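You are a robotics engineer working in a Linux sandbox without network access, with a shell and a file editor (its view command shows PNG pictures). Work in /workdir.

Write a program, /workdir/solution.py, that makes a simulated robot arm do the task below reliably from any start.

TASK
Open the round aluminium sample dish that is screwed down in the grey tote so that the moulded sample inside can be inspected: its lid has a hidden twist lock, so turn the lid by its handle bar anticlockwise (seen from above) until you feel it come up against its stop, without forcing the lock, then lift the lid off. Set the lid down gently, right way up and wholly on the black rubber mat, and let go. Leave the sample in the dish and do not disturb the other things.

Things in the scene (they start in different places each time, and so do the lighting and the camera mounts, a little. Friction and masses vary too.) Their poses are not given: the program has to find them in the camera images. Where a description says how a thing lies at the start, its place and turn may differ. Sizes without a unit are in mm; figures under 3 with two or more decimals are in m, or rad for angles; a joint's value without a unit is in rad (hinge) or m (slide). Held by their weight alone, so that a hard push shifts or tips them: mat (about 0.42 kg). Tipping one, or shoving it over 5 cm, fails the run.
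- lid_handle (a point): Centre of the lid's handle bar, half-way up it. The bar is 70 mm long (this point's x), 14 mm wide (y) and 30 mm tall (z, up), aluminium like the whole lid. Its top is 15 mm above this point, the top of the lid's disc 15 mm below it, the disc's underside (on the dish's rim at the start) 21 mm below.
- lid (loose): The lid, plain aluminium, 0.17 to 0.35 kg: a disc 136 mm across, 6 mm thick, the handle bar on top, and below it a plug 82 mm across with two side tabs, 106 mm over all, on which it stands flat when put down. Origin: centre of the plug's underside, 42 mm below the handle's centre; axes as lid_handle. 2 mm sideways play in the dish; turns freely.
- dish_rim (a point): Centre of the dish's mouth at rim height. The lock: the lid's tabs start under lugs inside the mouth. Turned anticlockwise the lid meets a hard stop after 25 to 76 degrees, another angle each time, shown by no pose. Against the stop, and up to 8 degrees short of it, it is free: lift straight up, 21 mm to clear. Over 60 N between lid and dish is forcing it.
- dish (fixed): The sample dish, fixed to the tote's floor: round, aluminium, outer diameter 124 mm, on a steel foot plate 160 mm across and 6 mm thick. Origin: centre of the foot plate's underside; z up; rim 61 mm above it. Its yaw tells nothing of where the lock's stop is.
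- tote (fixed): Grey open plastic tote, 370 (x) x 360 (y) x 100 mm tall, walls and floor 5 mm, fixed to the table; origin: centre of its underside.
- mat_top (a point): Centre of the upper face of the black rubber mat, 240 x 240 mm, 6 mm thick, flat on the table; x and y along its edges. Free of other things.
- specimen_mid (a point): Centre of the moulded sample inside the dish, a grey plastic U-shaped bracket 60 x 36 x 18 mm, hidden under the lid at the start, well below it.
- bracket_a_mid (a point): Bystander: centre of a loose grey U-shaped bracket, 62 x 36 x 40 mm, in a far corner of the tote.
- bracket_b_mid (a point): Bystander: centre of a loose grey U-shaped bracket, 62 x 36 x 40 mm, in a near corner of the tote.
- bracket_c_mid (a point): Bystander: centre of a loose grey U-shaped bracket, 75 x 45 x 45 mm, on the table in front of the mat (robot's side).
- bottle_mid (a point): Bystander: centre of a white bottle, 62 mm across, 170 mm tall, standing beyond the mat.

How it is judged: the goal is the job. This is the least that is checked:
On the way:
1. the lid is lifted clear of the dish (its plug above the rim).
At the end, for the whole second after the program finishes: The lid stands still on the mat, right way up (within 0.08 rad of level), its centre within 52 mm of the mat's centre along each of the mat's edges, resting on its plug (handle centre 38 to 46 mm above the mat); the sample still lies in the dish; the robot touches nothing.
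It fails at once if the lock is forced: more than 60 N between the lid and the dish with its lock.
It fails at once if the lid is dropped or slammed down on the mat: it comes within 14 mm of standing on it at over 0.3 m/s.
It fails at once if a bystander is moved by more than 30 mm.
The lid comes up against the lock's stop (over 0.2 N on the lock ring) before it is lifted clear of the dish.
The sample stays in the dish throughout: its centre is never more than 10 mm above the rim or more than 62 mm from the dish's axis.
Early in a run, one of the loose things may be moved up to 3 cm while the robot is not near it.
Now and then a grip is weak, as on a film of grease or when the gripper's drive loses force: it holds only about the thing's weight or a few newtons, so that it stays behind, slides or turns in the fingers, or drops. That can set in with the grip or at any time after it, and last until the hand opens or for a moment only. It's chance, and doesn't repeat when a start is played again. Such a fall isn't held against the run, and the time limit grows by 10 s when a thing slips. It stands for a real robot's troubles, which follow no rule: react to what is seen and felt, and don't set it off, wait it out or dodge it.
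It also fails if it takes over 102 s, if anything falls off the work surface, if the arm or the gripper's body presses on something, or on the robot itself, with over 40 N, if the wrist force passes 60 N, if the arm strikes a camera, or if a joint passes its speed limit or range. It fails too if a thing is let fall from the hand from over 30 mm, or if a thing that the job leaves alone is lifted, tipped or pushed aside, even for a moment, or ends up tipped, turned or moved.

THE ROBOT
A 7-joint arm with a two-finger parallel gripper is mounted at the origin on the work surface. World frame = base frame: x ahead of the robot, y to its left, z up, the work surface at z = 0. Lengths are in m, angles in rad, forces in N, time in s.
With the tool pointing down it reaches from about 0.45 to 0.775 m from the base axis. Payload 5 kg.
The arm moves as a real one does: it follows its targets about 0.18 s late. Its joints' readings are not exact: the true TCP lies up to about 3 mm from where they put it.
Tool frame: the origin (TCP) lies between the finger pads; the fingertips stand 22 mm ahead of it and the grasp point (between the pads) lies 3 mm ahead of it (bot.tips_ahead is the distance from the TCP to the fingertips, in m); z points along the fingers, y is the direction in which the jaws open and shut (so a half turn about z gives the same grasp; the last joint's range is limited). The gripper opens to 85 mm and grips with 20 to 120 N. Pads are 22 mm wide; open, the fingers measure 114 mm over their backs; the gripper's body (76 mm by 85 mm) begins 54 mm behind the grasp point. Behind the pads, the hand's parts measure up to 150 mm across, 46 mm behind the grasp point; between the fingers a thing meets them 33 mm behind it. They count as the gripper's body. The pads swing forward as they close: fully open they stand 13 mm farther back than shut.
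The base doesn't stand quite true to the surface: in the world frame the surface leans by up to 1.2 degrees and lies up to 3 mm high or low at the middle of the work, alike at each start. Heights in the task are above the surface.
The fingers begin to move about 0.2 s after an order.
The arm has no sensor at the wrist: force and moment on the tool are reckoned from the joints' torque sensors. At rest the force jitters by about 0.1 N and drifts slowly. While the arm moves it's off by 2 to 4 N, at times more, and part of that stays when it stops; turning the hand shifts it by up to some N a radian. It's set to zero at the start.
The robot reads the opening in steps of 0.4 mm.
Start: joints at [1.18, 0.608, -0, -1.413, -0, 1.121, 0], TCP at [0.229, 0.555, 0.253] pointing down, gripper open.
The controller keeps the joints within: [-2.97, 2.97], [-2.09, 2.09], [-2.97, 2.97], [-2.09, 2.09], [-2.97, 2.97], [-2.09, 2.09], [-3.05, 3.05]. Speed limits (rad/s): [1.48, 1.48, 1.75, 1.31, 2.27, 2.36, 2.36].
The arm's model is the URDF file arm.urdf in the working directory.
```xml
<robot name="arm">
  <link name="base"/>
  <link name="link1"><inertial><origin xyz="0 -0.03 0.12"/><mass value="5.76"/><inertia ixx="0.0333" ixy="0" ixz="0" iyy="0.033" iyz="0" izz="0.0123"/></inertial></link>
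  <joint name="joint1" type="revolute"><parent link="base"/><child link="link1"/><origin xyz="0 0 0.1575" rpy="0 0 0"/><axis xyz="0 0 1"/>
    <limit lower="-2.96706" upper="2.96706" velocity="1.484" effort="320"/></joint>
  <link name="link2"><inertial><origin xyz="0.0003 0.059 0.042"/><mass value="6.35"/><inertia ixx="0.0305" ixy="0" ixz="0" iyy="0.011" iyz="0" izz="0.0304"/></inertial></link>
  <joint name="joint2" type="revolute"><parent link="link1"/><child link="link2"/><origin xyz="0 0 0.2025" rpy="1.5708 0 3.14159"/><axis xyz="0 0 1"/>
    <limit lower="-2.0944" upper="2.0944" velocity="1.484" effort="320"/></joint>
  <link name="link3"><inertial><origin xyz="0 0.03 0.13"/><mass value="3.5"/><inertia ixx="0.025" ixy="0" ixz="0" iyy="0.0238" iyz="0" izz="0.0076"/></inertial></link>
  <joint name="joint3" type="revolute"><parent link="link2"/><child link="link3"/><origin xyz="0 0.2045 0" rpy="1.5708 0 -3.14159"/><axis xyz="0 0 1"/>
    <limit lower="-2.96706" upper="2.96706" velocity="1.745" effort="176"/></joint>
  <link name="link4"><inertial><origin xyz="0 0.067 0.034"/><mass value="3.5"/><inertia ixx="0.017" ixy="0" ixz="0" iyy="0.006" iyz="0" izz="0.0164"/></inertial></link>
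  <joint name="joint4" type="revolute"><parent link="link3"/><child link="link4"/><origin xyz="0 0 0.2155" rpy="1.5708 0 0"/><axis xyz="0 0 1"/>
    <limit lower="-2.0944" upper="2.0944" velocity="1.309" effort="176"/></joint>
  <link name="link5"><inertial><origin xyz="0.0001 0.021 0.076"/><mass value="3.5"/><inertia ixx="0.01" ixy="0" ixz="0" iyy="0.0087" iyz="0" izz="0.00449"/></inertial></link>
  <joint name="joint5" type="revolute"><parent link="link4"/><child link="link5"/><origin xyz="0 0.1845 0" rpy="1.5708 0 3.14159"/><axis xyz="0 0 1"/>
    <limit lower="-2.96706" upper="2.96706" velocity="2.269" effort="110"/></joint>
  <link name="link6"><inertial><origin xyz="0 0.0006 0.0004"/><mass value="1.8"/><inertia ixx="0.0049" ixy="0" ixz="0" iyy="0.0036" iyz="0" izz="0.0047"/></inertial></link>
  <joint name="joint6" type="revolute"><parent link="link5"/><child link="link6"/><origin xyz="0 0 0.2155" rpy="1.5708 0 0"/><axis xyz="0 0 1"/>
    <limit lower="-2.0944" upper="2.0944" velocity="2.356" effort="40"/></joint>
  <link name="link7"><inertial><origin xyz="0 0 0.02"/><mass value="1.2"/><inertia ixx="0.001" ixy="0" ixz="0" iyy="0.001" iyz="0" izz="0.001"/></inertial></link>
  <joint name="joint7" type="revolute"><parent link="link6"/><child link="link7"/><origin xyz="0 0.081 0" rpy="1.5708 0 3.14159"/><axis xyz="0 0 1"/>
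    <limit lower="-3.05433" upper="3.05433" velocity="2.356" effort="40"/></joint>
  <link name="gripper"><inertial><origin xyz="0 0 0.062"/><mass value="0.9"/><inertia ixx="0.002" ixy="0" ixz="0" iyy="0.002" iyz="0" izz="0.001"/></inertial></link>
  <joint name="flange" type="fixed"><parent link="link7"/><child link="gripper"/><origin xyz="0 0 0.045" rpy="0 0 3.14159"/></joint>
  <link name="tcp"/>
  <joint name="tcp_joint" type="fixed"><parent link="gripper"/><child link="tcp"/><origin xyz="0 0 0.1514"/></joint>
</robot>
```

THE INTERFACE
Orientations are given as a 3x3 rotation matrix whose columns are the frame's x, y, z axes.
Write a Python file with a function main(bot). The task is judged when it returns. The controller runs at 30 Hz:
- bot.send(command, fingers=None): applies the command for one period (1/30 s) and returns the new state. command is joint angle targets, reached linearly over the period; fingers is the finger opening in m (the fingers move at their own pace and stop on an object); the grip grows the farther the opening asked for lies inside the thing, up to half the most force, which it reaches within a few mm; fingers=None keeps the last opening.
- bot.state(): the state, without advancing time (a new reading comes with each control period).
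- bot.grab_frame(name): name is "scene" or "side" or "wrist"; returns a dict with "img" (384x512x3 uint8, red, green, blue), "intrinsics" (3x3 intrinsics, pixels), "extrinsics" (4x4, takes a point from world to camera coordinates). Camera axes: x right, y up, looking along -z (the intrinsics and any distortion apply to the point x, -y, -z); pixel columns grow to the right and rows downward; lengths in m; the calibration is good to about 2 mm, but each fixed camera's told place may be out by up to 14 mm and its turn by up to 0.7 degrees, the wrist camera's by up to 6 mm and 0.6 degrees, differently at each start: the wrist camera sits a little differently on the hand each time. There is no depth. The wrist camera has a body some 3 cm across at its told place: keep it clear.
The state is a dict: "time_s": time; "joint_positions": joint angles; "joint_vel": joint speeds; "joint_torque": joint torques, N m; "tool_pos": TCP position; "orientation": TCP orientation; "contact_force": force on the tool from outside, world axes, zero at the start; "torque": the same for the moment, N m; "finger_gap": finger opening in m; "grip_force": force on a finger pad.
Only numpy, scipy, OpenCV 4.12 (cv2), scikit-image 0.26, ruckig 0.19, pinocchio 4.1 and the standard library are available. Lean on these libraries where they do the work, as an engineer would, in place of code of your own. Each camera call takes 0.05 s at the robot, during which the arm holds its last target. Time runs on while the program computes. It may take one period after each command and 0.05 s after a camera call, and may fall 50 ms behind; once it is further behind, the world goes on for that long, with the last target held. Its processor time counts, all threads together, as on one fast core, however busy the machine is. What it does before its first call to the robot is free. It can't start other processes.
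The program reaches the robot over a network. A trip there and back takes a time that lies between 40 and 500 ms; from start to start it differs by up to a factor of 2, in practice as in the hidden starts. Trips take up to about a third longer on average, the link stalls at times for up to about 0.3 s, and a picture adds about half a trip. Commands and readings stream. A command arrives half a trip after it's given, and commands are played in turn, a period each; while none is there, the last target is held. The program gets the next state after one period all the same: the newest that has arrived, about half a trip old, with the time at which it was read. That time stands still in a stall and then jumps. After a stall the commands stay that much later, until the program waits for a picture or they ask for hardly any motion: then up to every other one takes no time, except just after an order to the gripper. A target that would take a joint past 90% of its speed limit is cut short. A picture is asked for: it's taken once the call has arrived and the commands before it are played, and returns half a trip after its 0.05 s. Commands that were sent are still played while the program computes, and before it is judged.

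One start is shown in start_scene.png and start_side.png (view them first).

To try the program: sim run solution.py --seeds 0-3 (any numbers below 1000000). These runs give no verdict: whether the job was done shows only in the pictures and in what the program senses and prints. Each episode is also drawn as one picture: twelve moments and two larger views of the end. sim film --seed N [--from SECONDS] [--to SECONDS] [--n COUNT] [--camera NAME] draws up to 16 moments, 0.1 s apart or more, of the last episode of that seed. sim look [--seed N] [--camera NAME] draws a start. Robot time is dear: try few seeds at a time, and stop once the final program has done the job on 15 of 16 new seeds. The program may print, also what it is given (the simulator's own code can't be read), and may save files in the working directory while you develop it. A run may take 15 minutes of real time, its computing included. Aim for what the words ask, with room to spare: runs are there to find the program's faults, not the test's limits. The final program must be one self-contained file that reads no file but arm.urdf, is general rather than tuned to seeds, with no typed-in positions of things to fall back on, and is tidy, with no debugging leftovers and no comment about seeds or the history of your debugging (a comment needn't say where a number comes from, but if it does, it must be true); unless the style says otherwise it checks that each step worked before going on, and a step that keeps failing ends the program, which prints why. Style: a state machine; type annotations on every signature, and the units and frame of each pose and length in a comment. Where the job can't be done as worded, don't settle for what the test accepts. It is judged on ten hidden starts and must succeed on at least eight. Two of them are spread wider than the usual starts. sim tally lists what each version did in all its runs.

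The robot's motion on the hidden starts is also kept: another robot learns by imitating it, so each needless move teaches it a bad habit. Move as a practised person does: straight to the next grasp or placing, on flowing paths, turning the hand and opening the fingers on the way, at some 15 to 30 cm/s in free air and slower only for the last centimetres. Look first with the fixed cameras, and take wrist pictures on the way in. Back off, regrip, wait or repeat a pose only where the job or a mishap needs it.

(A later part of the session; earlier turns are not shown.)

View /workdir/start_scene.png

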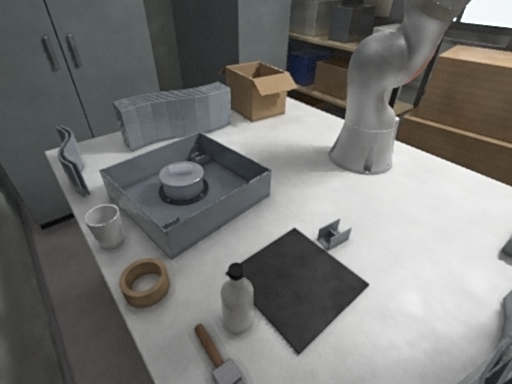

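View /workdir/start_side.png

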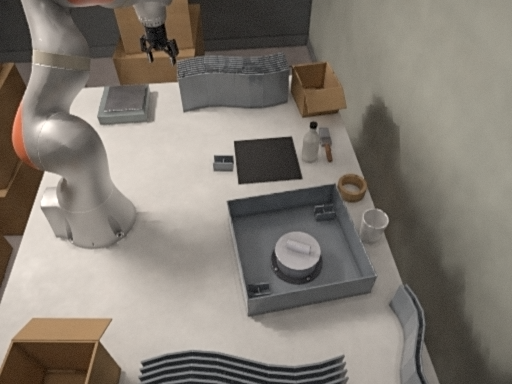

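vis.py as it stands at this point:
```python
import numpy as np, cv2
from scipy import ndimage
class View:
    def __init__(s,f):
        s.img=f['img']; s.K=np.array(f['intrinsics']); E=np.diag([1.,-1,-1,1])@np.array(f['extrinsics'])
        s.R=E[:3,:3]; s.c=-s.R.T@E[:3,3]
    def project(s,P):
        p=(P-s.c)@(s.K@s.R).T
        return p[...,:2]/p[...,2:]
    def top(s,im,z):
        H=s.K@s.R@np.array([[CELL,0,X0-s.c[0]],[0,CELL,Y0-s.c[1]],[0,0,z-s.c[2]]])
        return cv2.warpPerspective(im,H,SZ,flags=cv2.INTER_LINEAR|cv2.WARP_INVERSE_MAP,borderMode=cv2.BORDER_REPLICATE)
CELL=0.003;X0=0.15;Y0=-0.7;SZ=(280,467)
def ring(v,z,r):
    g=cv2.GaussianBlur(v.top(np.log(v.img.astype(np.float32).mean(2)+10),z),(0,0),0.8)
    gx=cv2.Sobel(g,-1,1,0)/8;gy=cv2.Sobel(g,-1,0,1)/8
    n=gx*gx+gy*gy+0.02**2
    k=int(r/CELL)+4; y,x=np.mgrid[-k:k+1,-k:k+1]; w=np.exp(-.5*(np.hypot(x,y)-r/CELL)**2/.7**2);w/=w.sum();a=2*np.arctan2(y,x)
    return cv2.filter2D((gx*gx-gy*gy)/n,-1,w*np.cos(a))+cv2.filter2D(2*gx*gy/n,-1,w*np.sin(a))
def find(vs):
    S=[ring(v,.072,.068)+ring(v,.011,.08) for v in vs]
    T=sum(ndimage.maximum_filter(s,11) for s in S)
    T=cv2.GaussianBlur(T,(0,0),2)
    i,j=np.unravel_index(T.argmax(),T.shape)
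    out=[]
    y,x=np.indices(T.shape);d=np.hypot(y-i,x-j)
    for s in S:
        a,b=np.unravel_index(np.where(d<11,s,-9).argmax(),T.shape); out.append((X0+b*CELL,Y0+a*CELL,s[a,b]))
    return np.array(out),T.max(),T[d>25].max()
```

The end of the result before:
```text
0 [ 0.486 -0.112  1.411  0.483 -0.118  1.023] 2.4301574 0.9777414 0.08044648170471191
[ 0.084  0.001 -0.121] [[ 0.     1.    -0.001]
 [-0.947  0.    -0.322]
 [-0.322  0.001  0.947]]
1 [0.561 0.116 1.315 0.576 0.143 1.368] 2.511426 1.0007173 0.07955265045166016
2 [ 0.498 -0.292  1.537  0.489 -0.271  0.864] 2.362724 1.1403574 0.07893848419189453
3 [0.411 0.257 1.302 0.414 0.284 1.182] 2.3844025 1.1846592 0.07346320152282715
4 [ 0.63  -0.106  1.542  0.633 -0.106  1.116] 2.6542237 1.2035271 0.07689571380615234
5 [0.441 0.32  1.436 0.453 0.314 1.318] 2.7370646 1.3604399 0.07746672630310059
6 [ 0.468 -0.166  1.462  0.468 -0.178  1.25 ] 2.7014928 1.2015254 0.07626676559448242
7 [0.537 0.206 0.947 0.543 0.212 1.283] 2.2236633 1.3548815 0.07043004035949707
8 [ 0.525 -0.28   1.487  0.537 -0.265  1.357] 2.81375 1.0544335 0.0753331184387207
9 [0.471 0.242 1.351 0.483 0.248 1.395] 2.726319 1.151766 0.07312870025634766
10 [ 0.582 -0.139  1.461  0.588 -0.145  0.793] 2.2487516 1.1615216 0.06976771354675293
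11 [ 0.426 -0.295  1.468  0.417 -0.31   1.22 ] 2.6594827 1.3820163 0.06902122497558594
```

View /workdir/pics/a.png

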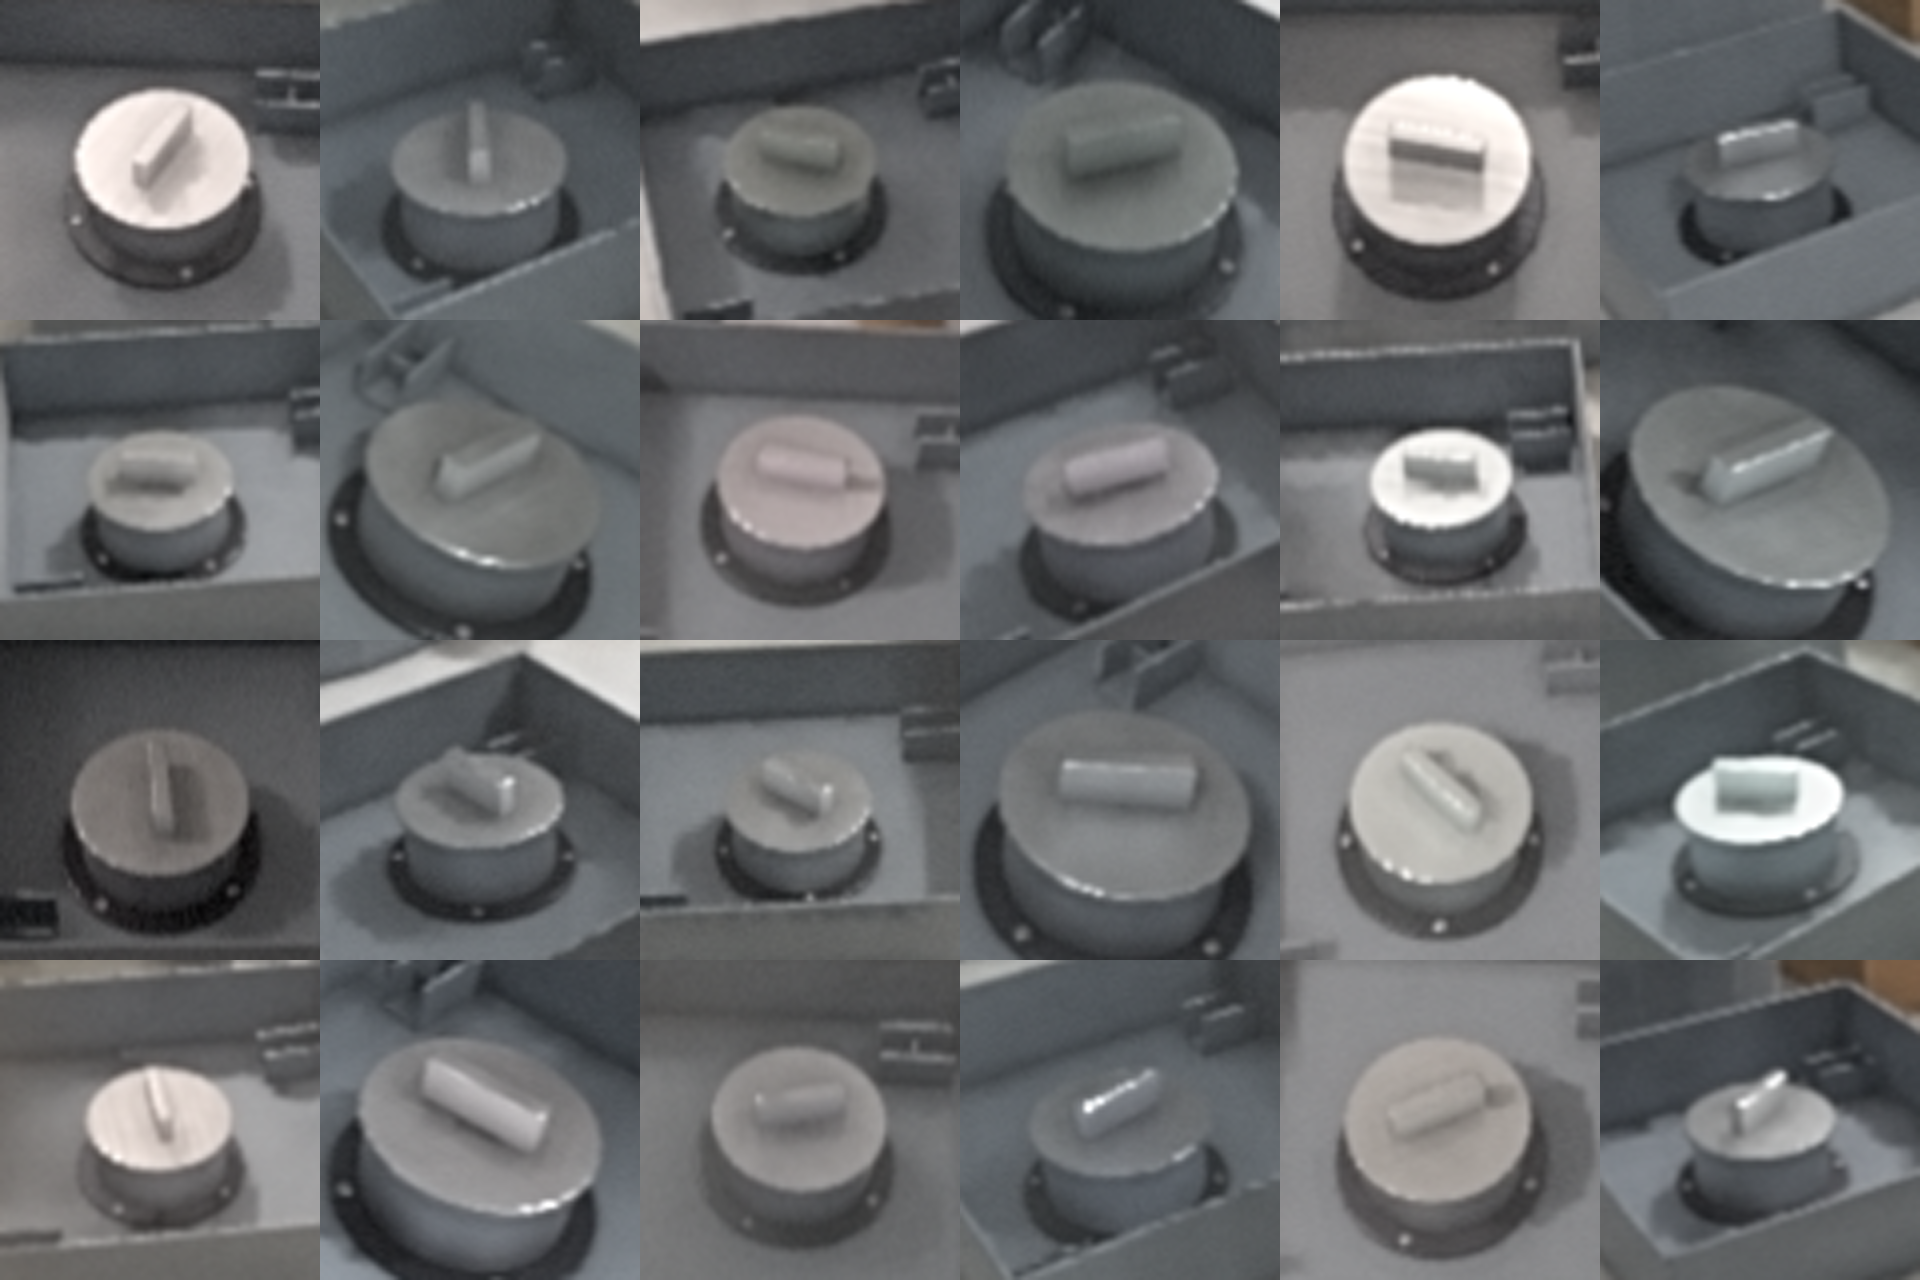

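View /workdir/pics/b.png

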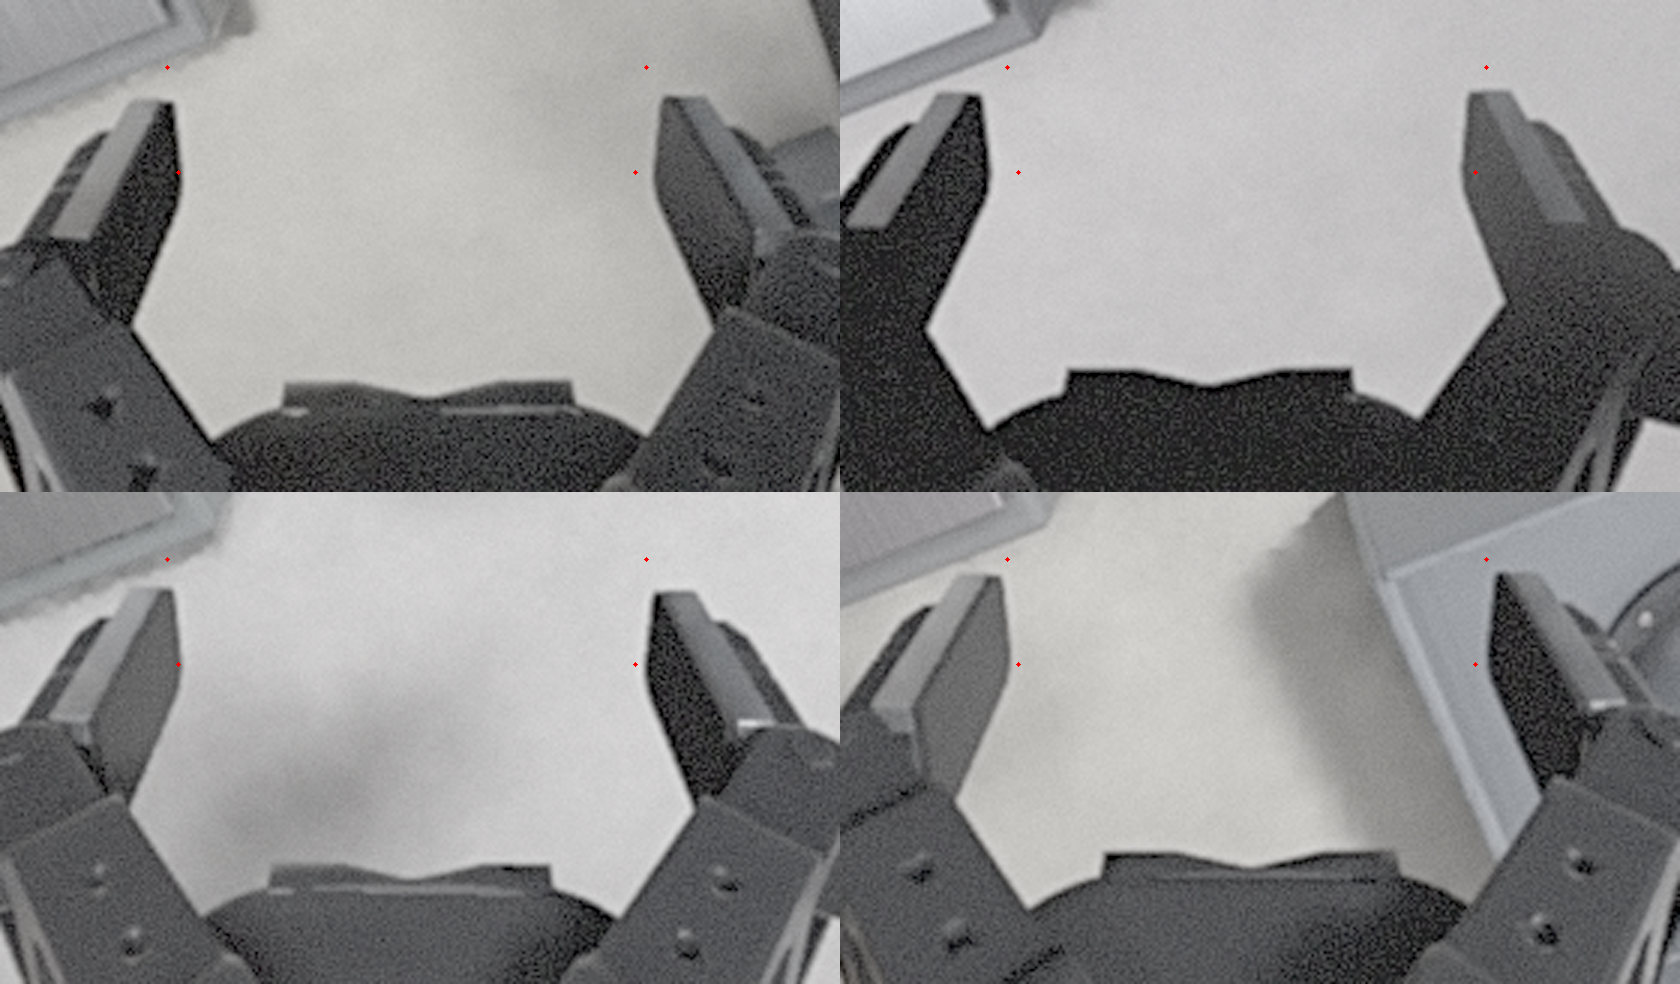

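```bash
cd /workdir; cat > arm.py <<'E'
import pinocchio as pin, pickle, time
DT=1/30
def down(y): return np.array([[np.cos(y),np.sin(y),0],[np.sin(y),-np.cos(y),0],[0,0,-1.]])
class Arm:
    def __init__(s,bot):
        s.m=pin.buildModelFromUrdf('arm.urdf');s.d=s.m.createData();s.f=s.m.getFrameId('tcp');s.bot=bot
        s.st=bot.state();s.q=np.array(s.st['joint_positions']);R=s.st['orientation'];s.x=np.r_[s.st['tool_pos'],np.arctan2(R[1,0],R[0,0])];s.log=[];s.g=.085
    def send(s,x,g=None):
        s.x=np.array(x)
        if g is not None:s.g=g
        for _ in range(3):
            J=pin.computeFrameJacobian(s.m,s.d,s.q,s.f,pin.LOCAL_WORLD_ALIGNED);pin.framesForwardKinematics(s.m,s.d,s.q);M=s.d.oMf[s.f]
            e=np.r_[x[:3]-M.translation,pin.log3(down(x[3])@M.rotation.T)];I=[0,1,3,4,5,6]
            s.q[I]+=np.linalg.solve(J[:,I],e)
        s.st=s.bot.send(s.q.copy(),g);s.log.append((s.x.copy(),s.g,s.q.copy(),s.st))
    def go(s,x,T,g=None):
        cyl=lambda x:np.array([np.hypot(x[0],x[1]),np.arctan2(x[1],x[0]),x[2],x[3]])
        a,b=cyl(s.x),cyl(x);n=int(T/DT)
        for i in range(1,n+1):
            t=i/n;c=a+(b-a)*(10*t**3-15*t**4+6*t**5);s.send([c[0]*np.cos(c[1]),c[0]*np.sin(c[1]),c[2],c[3]],g)
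E
cat > calm.py <<'E'
def main(bot):
    A=Arm(bot);F=[]
    fr=[bot.grab_frame(n) for n in('side','scene')]
    o,_,_=find([View(f) for f in fr]);p=o[:,:2].mean(0);b=np.arctan2(p[1],p[0])
    def shot(): F.append((bot.grab_frame('wrist'),bot.state(),A.x.copy()))
    shot()
    A.go([*p,.26,b+2.1],3);A.go(A.x,.6);shot()
    for z,y,g in[(.15,2.1,.085),(.15,.7,.085),(.15,-.7,.085),(.15,-2.1,.085),(.22,-1.5,.04),(.15,0,.04),(.125,1.5,.04)]:
        A.go([*p,z,b+y],1.6,g)
        if y==0: shot()
        A.go(A.x,.6);shot()
    pickle.dump((fr,F,A.log),open('data/last.pkl','wb'))
E
cat vis.py arm.py calm.py > cal.py; for s in 0 1 10; do sim run cal.py --seeds $s; mv data/last.pkl data/cal$s.pkl; done
python3 -c "
import pickle,cv2,numpy as np
R=[]
for s in(0,1,10):
    F=pickle.load(open(f'data/cal{s}.pkl','rb'))[1];R.append(np.hstack([F[i][0]['img'] for i in(2,3,4,7)]))
cv2.imwrite('pics/a.png',np.vstack(R)[...,::-1])"
```

View /workdir/pics/a.png

```text
seed 0: ran (28.13 s)
  peaks (forces smoothed over 0.04 s; joint_speed as a share of its limit): {'wrist_N': 1.11, 'joint_speed': 0.72}
seed 0 drawn, picture: /workdir/pics/film_15_0.png
1 run
seed 1: ran (27.84 s)
  peaks (forces smoothed over 0.04 s; joint_speed as a share of its limit): {'wrist_N': 0.82, 'joint_speed': 0.72}
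seed 1 drawn, picture: /workdir/pics/film_16_1.png
1 run
seed 10: ran (25.16 s)
  peaks (forces smoothed over 0.04 s; joint_speed as a share of its limit): {'wrist_N': 1.16, 'joint_speed': 0.72}
seed 10 drawn, picture: /workdir/pics/film_17_10.png
1 run
```

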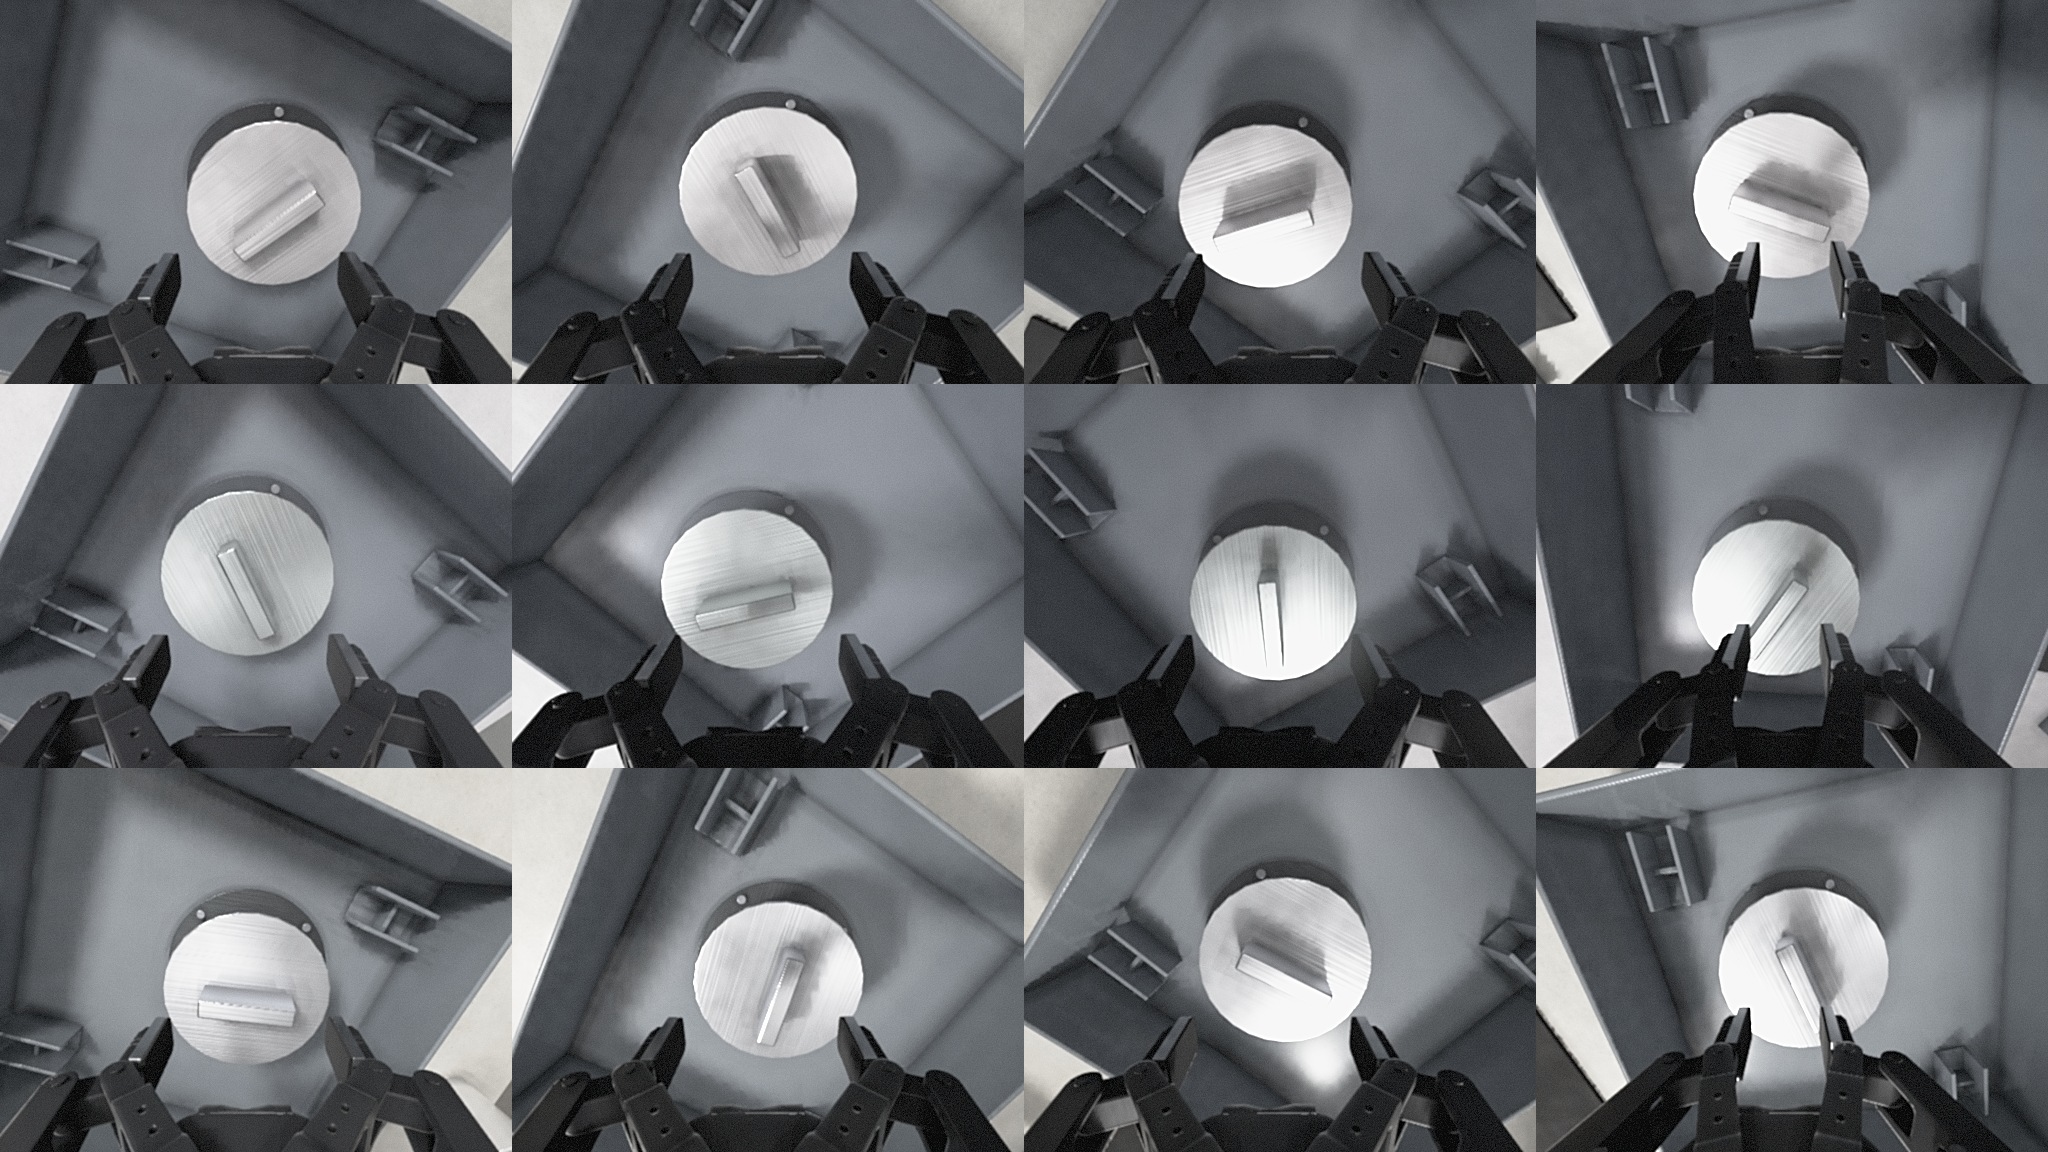

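```bash
cd /workdir; cat > t2.py <<'E'
from vis import *; import pickle,copy
from scipy.optimize import least_squares
from scipy.spatial.transform import Rotation as Ro
np.set_printoptions(precision=2,suppress=True,linewidth=170)
def samp(g,u): return ndimage.map_coordinates(g,[u[...,1],u[...,0]],order=3,mode='nearest')
def edges(v):
    s=ring(v,.072,.068);i,j=np.unravel_index(s.argmax(),s.shape);c=np.array([X0+j*CELL,Y0+i*CELL,.072])
    a=np.linspace(0,2*np.pi,180,endpoint=False);r=np.arange(.061,.075,.0001)
    P=c+np.stack([np.cos(a),np.sin(a),0*a],1)[:,None]*r[None,:,None];u=v.project(P)
    I=samp(v.img.mean(2),u);d=-ndimage.gaussian_filter1d(I,5,order=1,axis=1);k=d.argmax(1);U=u[np.arange(180),k]
    return U[(d.max(1)>.8)&((U[:,1]<235)|(abs(U[:,0]-256)<25))]
D={}
for s in(0,1,10):
    fr,F,log=pickle.load(open(f'data/cal{s}.pkl','rb'))
    v0=View(F[0][0]);R0=F[0][1]['orientation'];Rm=v0.R@R0;cm=(v0.c-F[0][1]['tool_pos'])@R0
    O=[]
    for f,st,x in F[1:]:
        v=View(f);Rt=v.R.T@Rm;pt=v.c-Rt@cm;O.append((edges(v),Rt,pt))
        if s==0:print((pt-x[:3])*1e3,(st['tool_pos']-x[:3])*1e3,st['finger_gap'],st['contact_force'],st['torque'])
    def res(p,sep=False,k=1):
        out=[]
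        n=np.r_[p[9:11],1];n/=np.linalg.norm(n)
        for U,Rt,pt in O:
            d=np.c_[U,np.ones(len(U))]@np.linalg.inv(v0.K).T;d[:,:2]*=1+k*(p[11]*(d[:,:2]**2).sum(1)[:,None]+p[12])
            d=d@Rm@Ro.from_rotvec(p[3:6]).as_matrix().T@Rt.T;c=pt+Rt@(cm+p[:3])
            P=c+d*(((p[6:9]-c)@n)/(d@n))[:,None];out.append((np.linalg.norm(P-p[6:9],axis=1)-.068)*1e3)
        return out if sep else np.concatenate(out[:6]+out[7:])
    for k in(1,0):
        r=least_squares(res,np.r_[np.zeros(6),F[2][2][:2],.072,0,0,0,0],loss='cauchy',f_scale=.2,x_scale=.01,kwargs={'k':k});p=r.x
        print(s,'dc',p[:3]*1e3,'rot',np.degrees(p[3:6]),'lid',p[6:9]*1e3,'tilt',np.degrees(p[9:11]),'k%',p[11:]*100,np.array([np.median(abs(o)) for o in res(p,True,k)]))
    D[s]=(cm+p[:3],Rm@Ro.from_rotvec(p[3:6]).as_matrix().T,F)
print(cm*1e3)
ims=[]
for i,gap,tz in((0,.0853,.009),(8,.04,.020)):
  row=[]
  for s,(c,R,F) in D.items():
    v=View(F[i][0]);v.c=c;v.R=R
    im=cv2.resize(v.img[225:384,150:365],None,fx=3,fy=3,interpolation=cv2.INTER_CUBIC); im=(255*(im/255)**.6).astype(np.uint8)
    for x in(-.011,.011):
      for y in(-gap/2,gap/2):
       for z in (tz,tz-.0375):
        u=(v.project(np.array([x,y,z]))-[150,225]+.5)*3; cv2.circle(im,tuple(u.astype(int)),2,(255,0,0),-1)
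    row.append(im)
  ims.append(np.hstack(row))
cv2.imwrite('pics/a.png',np.vstack(ims)[...,::-1]);pickle.dump({s:d[:2] for s,d in D.items()},open('data/mounts.pkl','wb'))
E
python3 t2.py
```

View /workdir/pics/a.png

```text
[0.01 0.01 0.02] [-0.01  0.   -0.02] 0.08529300000000001 [-4.18  1.08 -0.97] [ 0.19  0.66 -0.06]
[0.01 0.   0.02] [ 0.01 -0.    0.01] 0.084942 [-5.34 -0.5   2.14] [-0.08  1.    0.02]
[ 0.   -0.    0.02] [-0.04  0.01 -0.02] 0.084942 [ 2.   -2.32 -0.59] [-0.42 -0.35 -0.07]
[-0.   -0.01  0.02] [-0.01  0.01 -0.01] 0.084942 [ 1.68 -9.14  1.81] [-1.53 -0.36 -0.44]
[-0.    0.    0.02] [0.01 0.   0.01] 0.084942 [ -4.88 -12.03   0.7 ] [-2.08  0.81 -0.51]
[-0.   -0.    0.02] [0.   0.01 0.  ] 0.040014 [ -1.   -11.29  -1.04] [-1.9   0.21 -0.52]
[-0.02  0.    1.48] [-0.    0.    0.11] 0.040014 [ 5.11 -5.89  0.96] [-0.95 -0.89 -0.35]
[ 0.   -0.01  0.02] [-0.    0.    0.01] 0.040014 [ 4.98 -6.24  0.64] [-1.04 -0.88 -0.37]
[ 0.01 -0.    0.02] [0.01 0.02 0.  ] 0.040014 [-1.26 -0.24  1.77] [0.01 0.3  0.05]
0 dc [  -94.23   -87.68 59616.31] rot [ -0.07   0.48 -94.72] lid [   476.87   -105.   -59548.77] tilt [-0.27  1.08] k% [-11.09  -1.01] [0.22 0.36 0.16 0.26 0.28 0.24 5.24 0.18 0.18]
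0 dc [  -65.81   -85.82 29992.97] rot [ -0.31   0.21 -76.3 ] lid [   480.42   -102.85 -29920.18] tilt [0.05 0.83] k% [0. 0.] [0.23 0.36 0.17 0.3  0.29 0.26 2.62 0.18 0.2 ]
1 dc [-105.15  -84.78  525.94] rot [   0.14    0.29 -106.81] lid [ 564.64  117.93 -463.  ] tilt [-0.52  0.86] k% [-17.68  -0.12] [0.21 0.31 0.14 0.32 0.35 0.34 0.16 0.16 0.25]
1 dc [   -1.47   -22.78 49746.39] rot [  0.04  -0.1  -17.86] lid [   556.88    133.1  -49678.4 ] tilt [1.09 0.75] k% [0. 0.] [0.28 0.35 0.17 0.38 0.3  0.32 4.1  0.2  0.24]
10 dc [  -15.9    -56.62 26943.34] rot [ -0.26  -0.01 -41.77] lid [   594.47   -152.06 -26875.76] tilt [0.55 0.82] k% [-3.4   0.39] [0.16 0.33 0.19 0.29 0.17 0.19 2.38 0.2  0.22]
10 dc [  -20.56   -62.3  18686.31] rot [ -0.27  -0.08 -46.65] lid [   595.31   -151.22 -18618.74] tilt [0.51 0.94] k% [0. 0.] [0.2  0.33 0.2  0.28 0.19 0.22 1.72 0.2  0.2 ]
[  83.91    0.76 -121.12]
```

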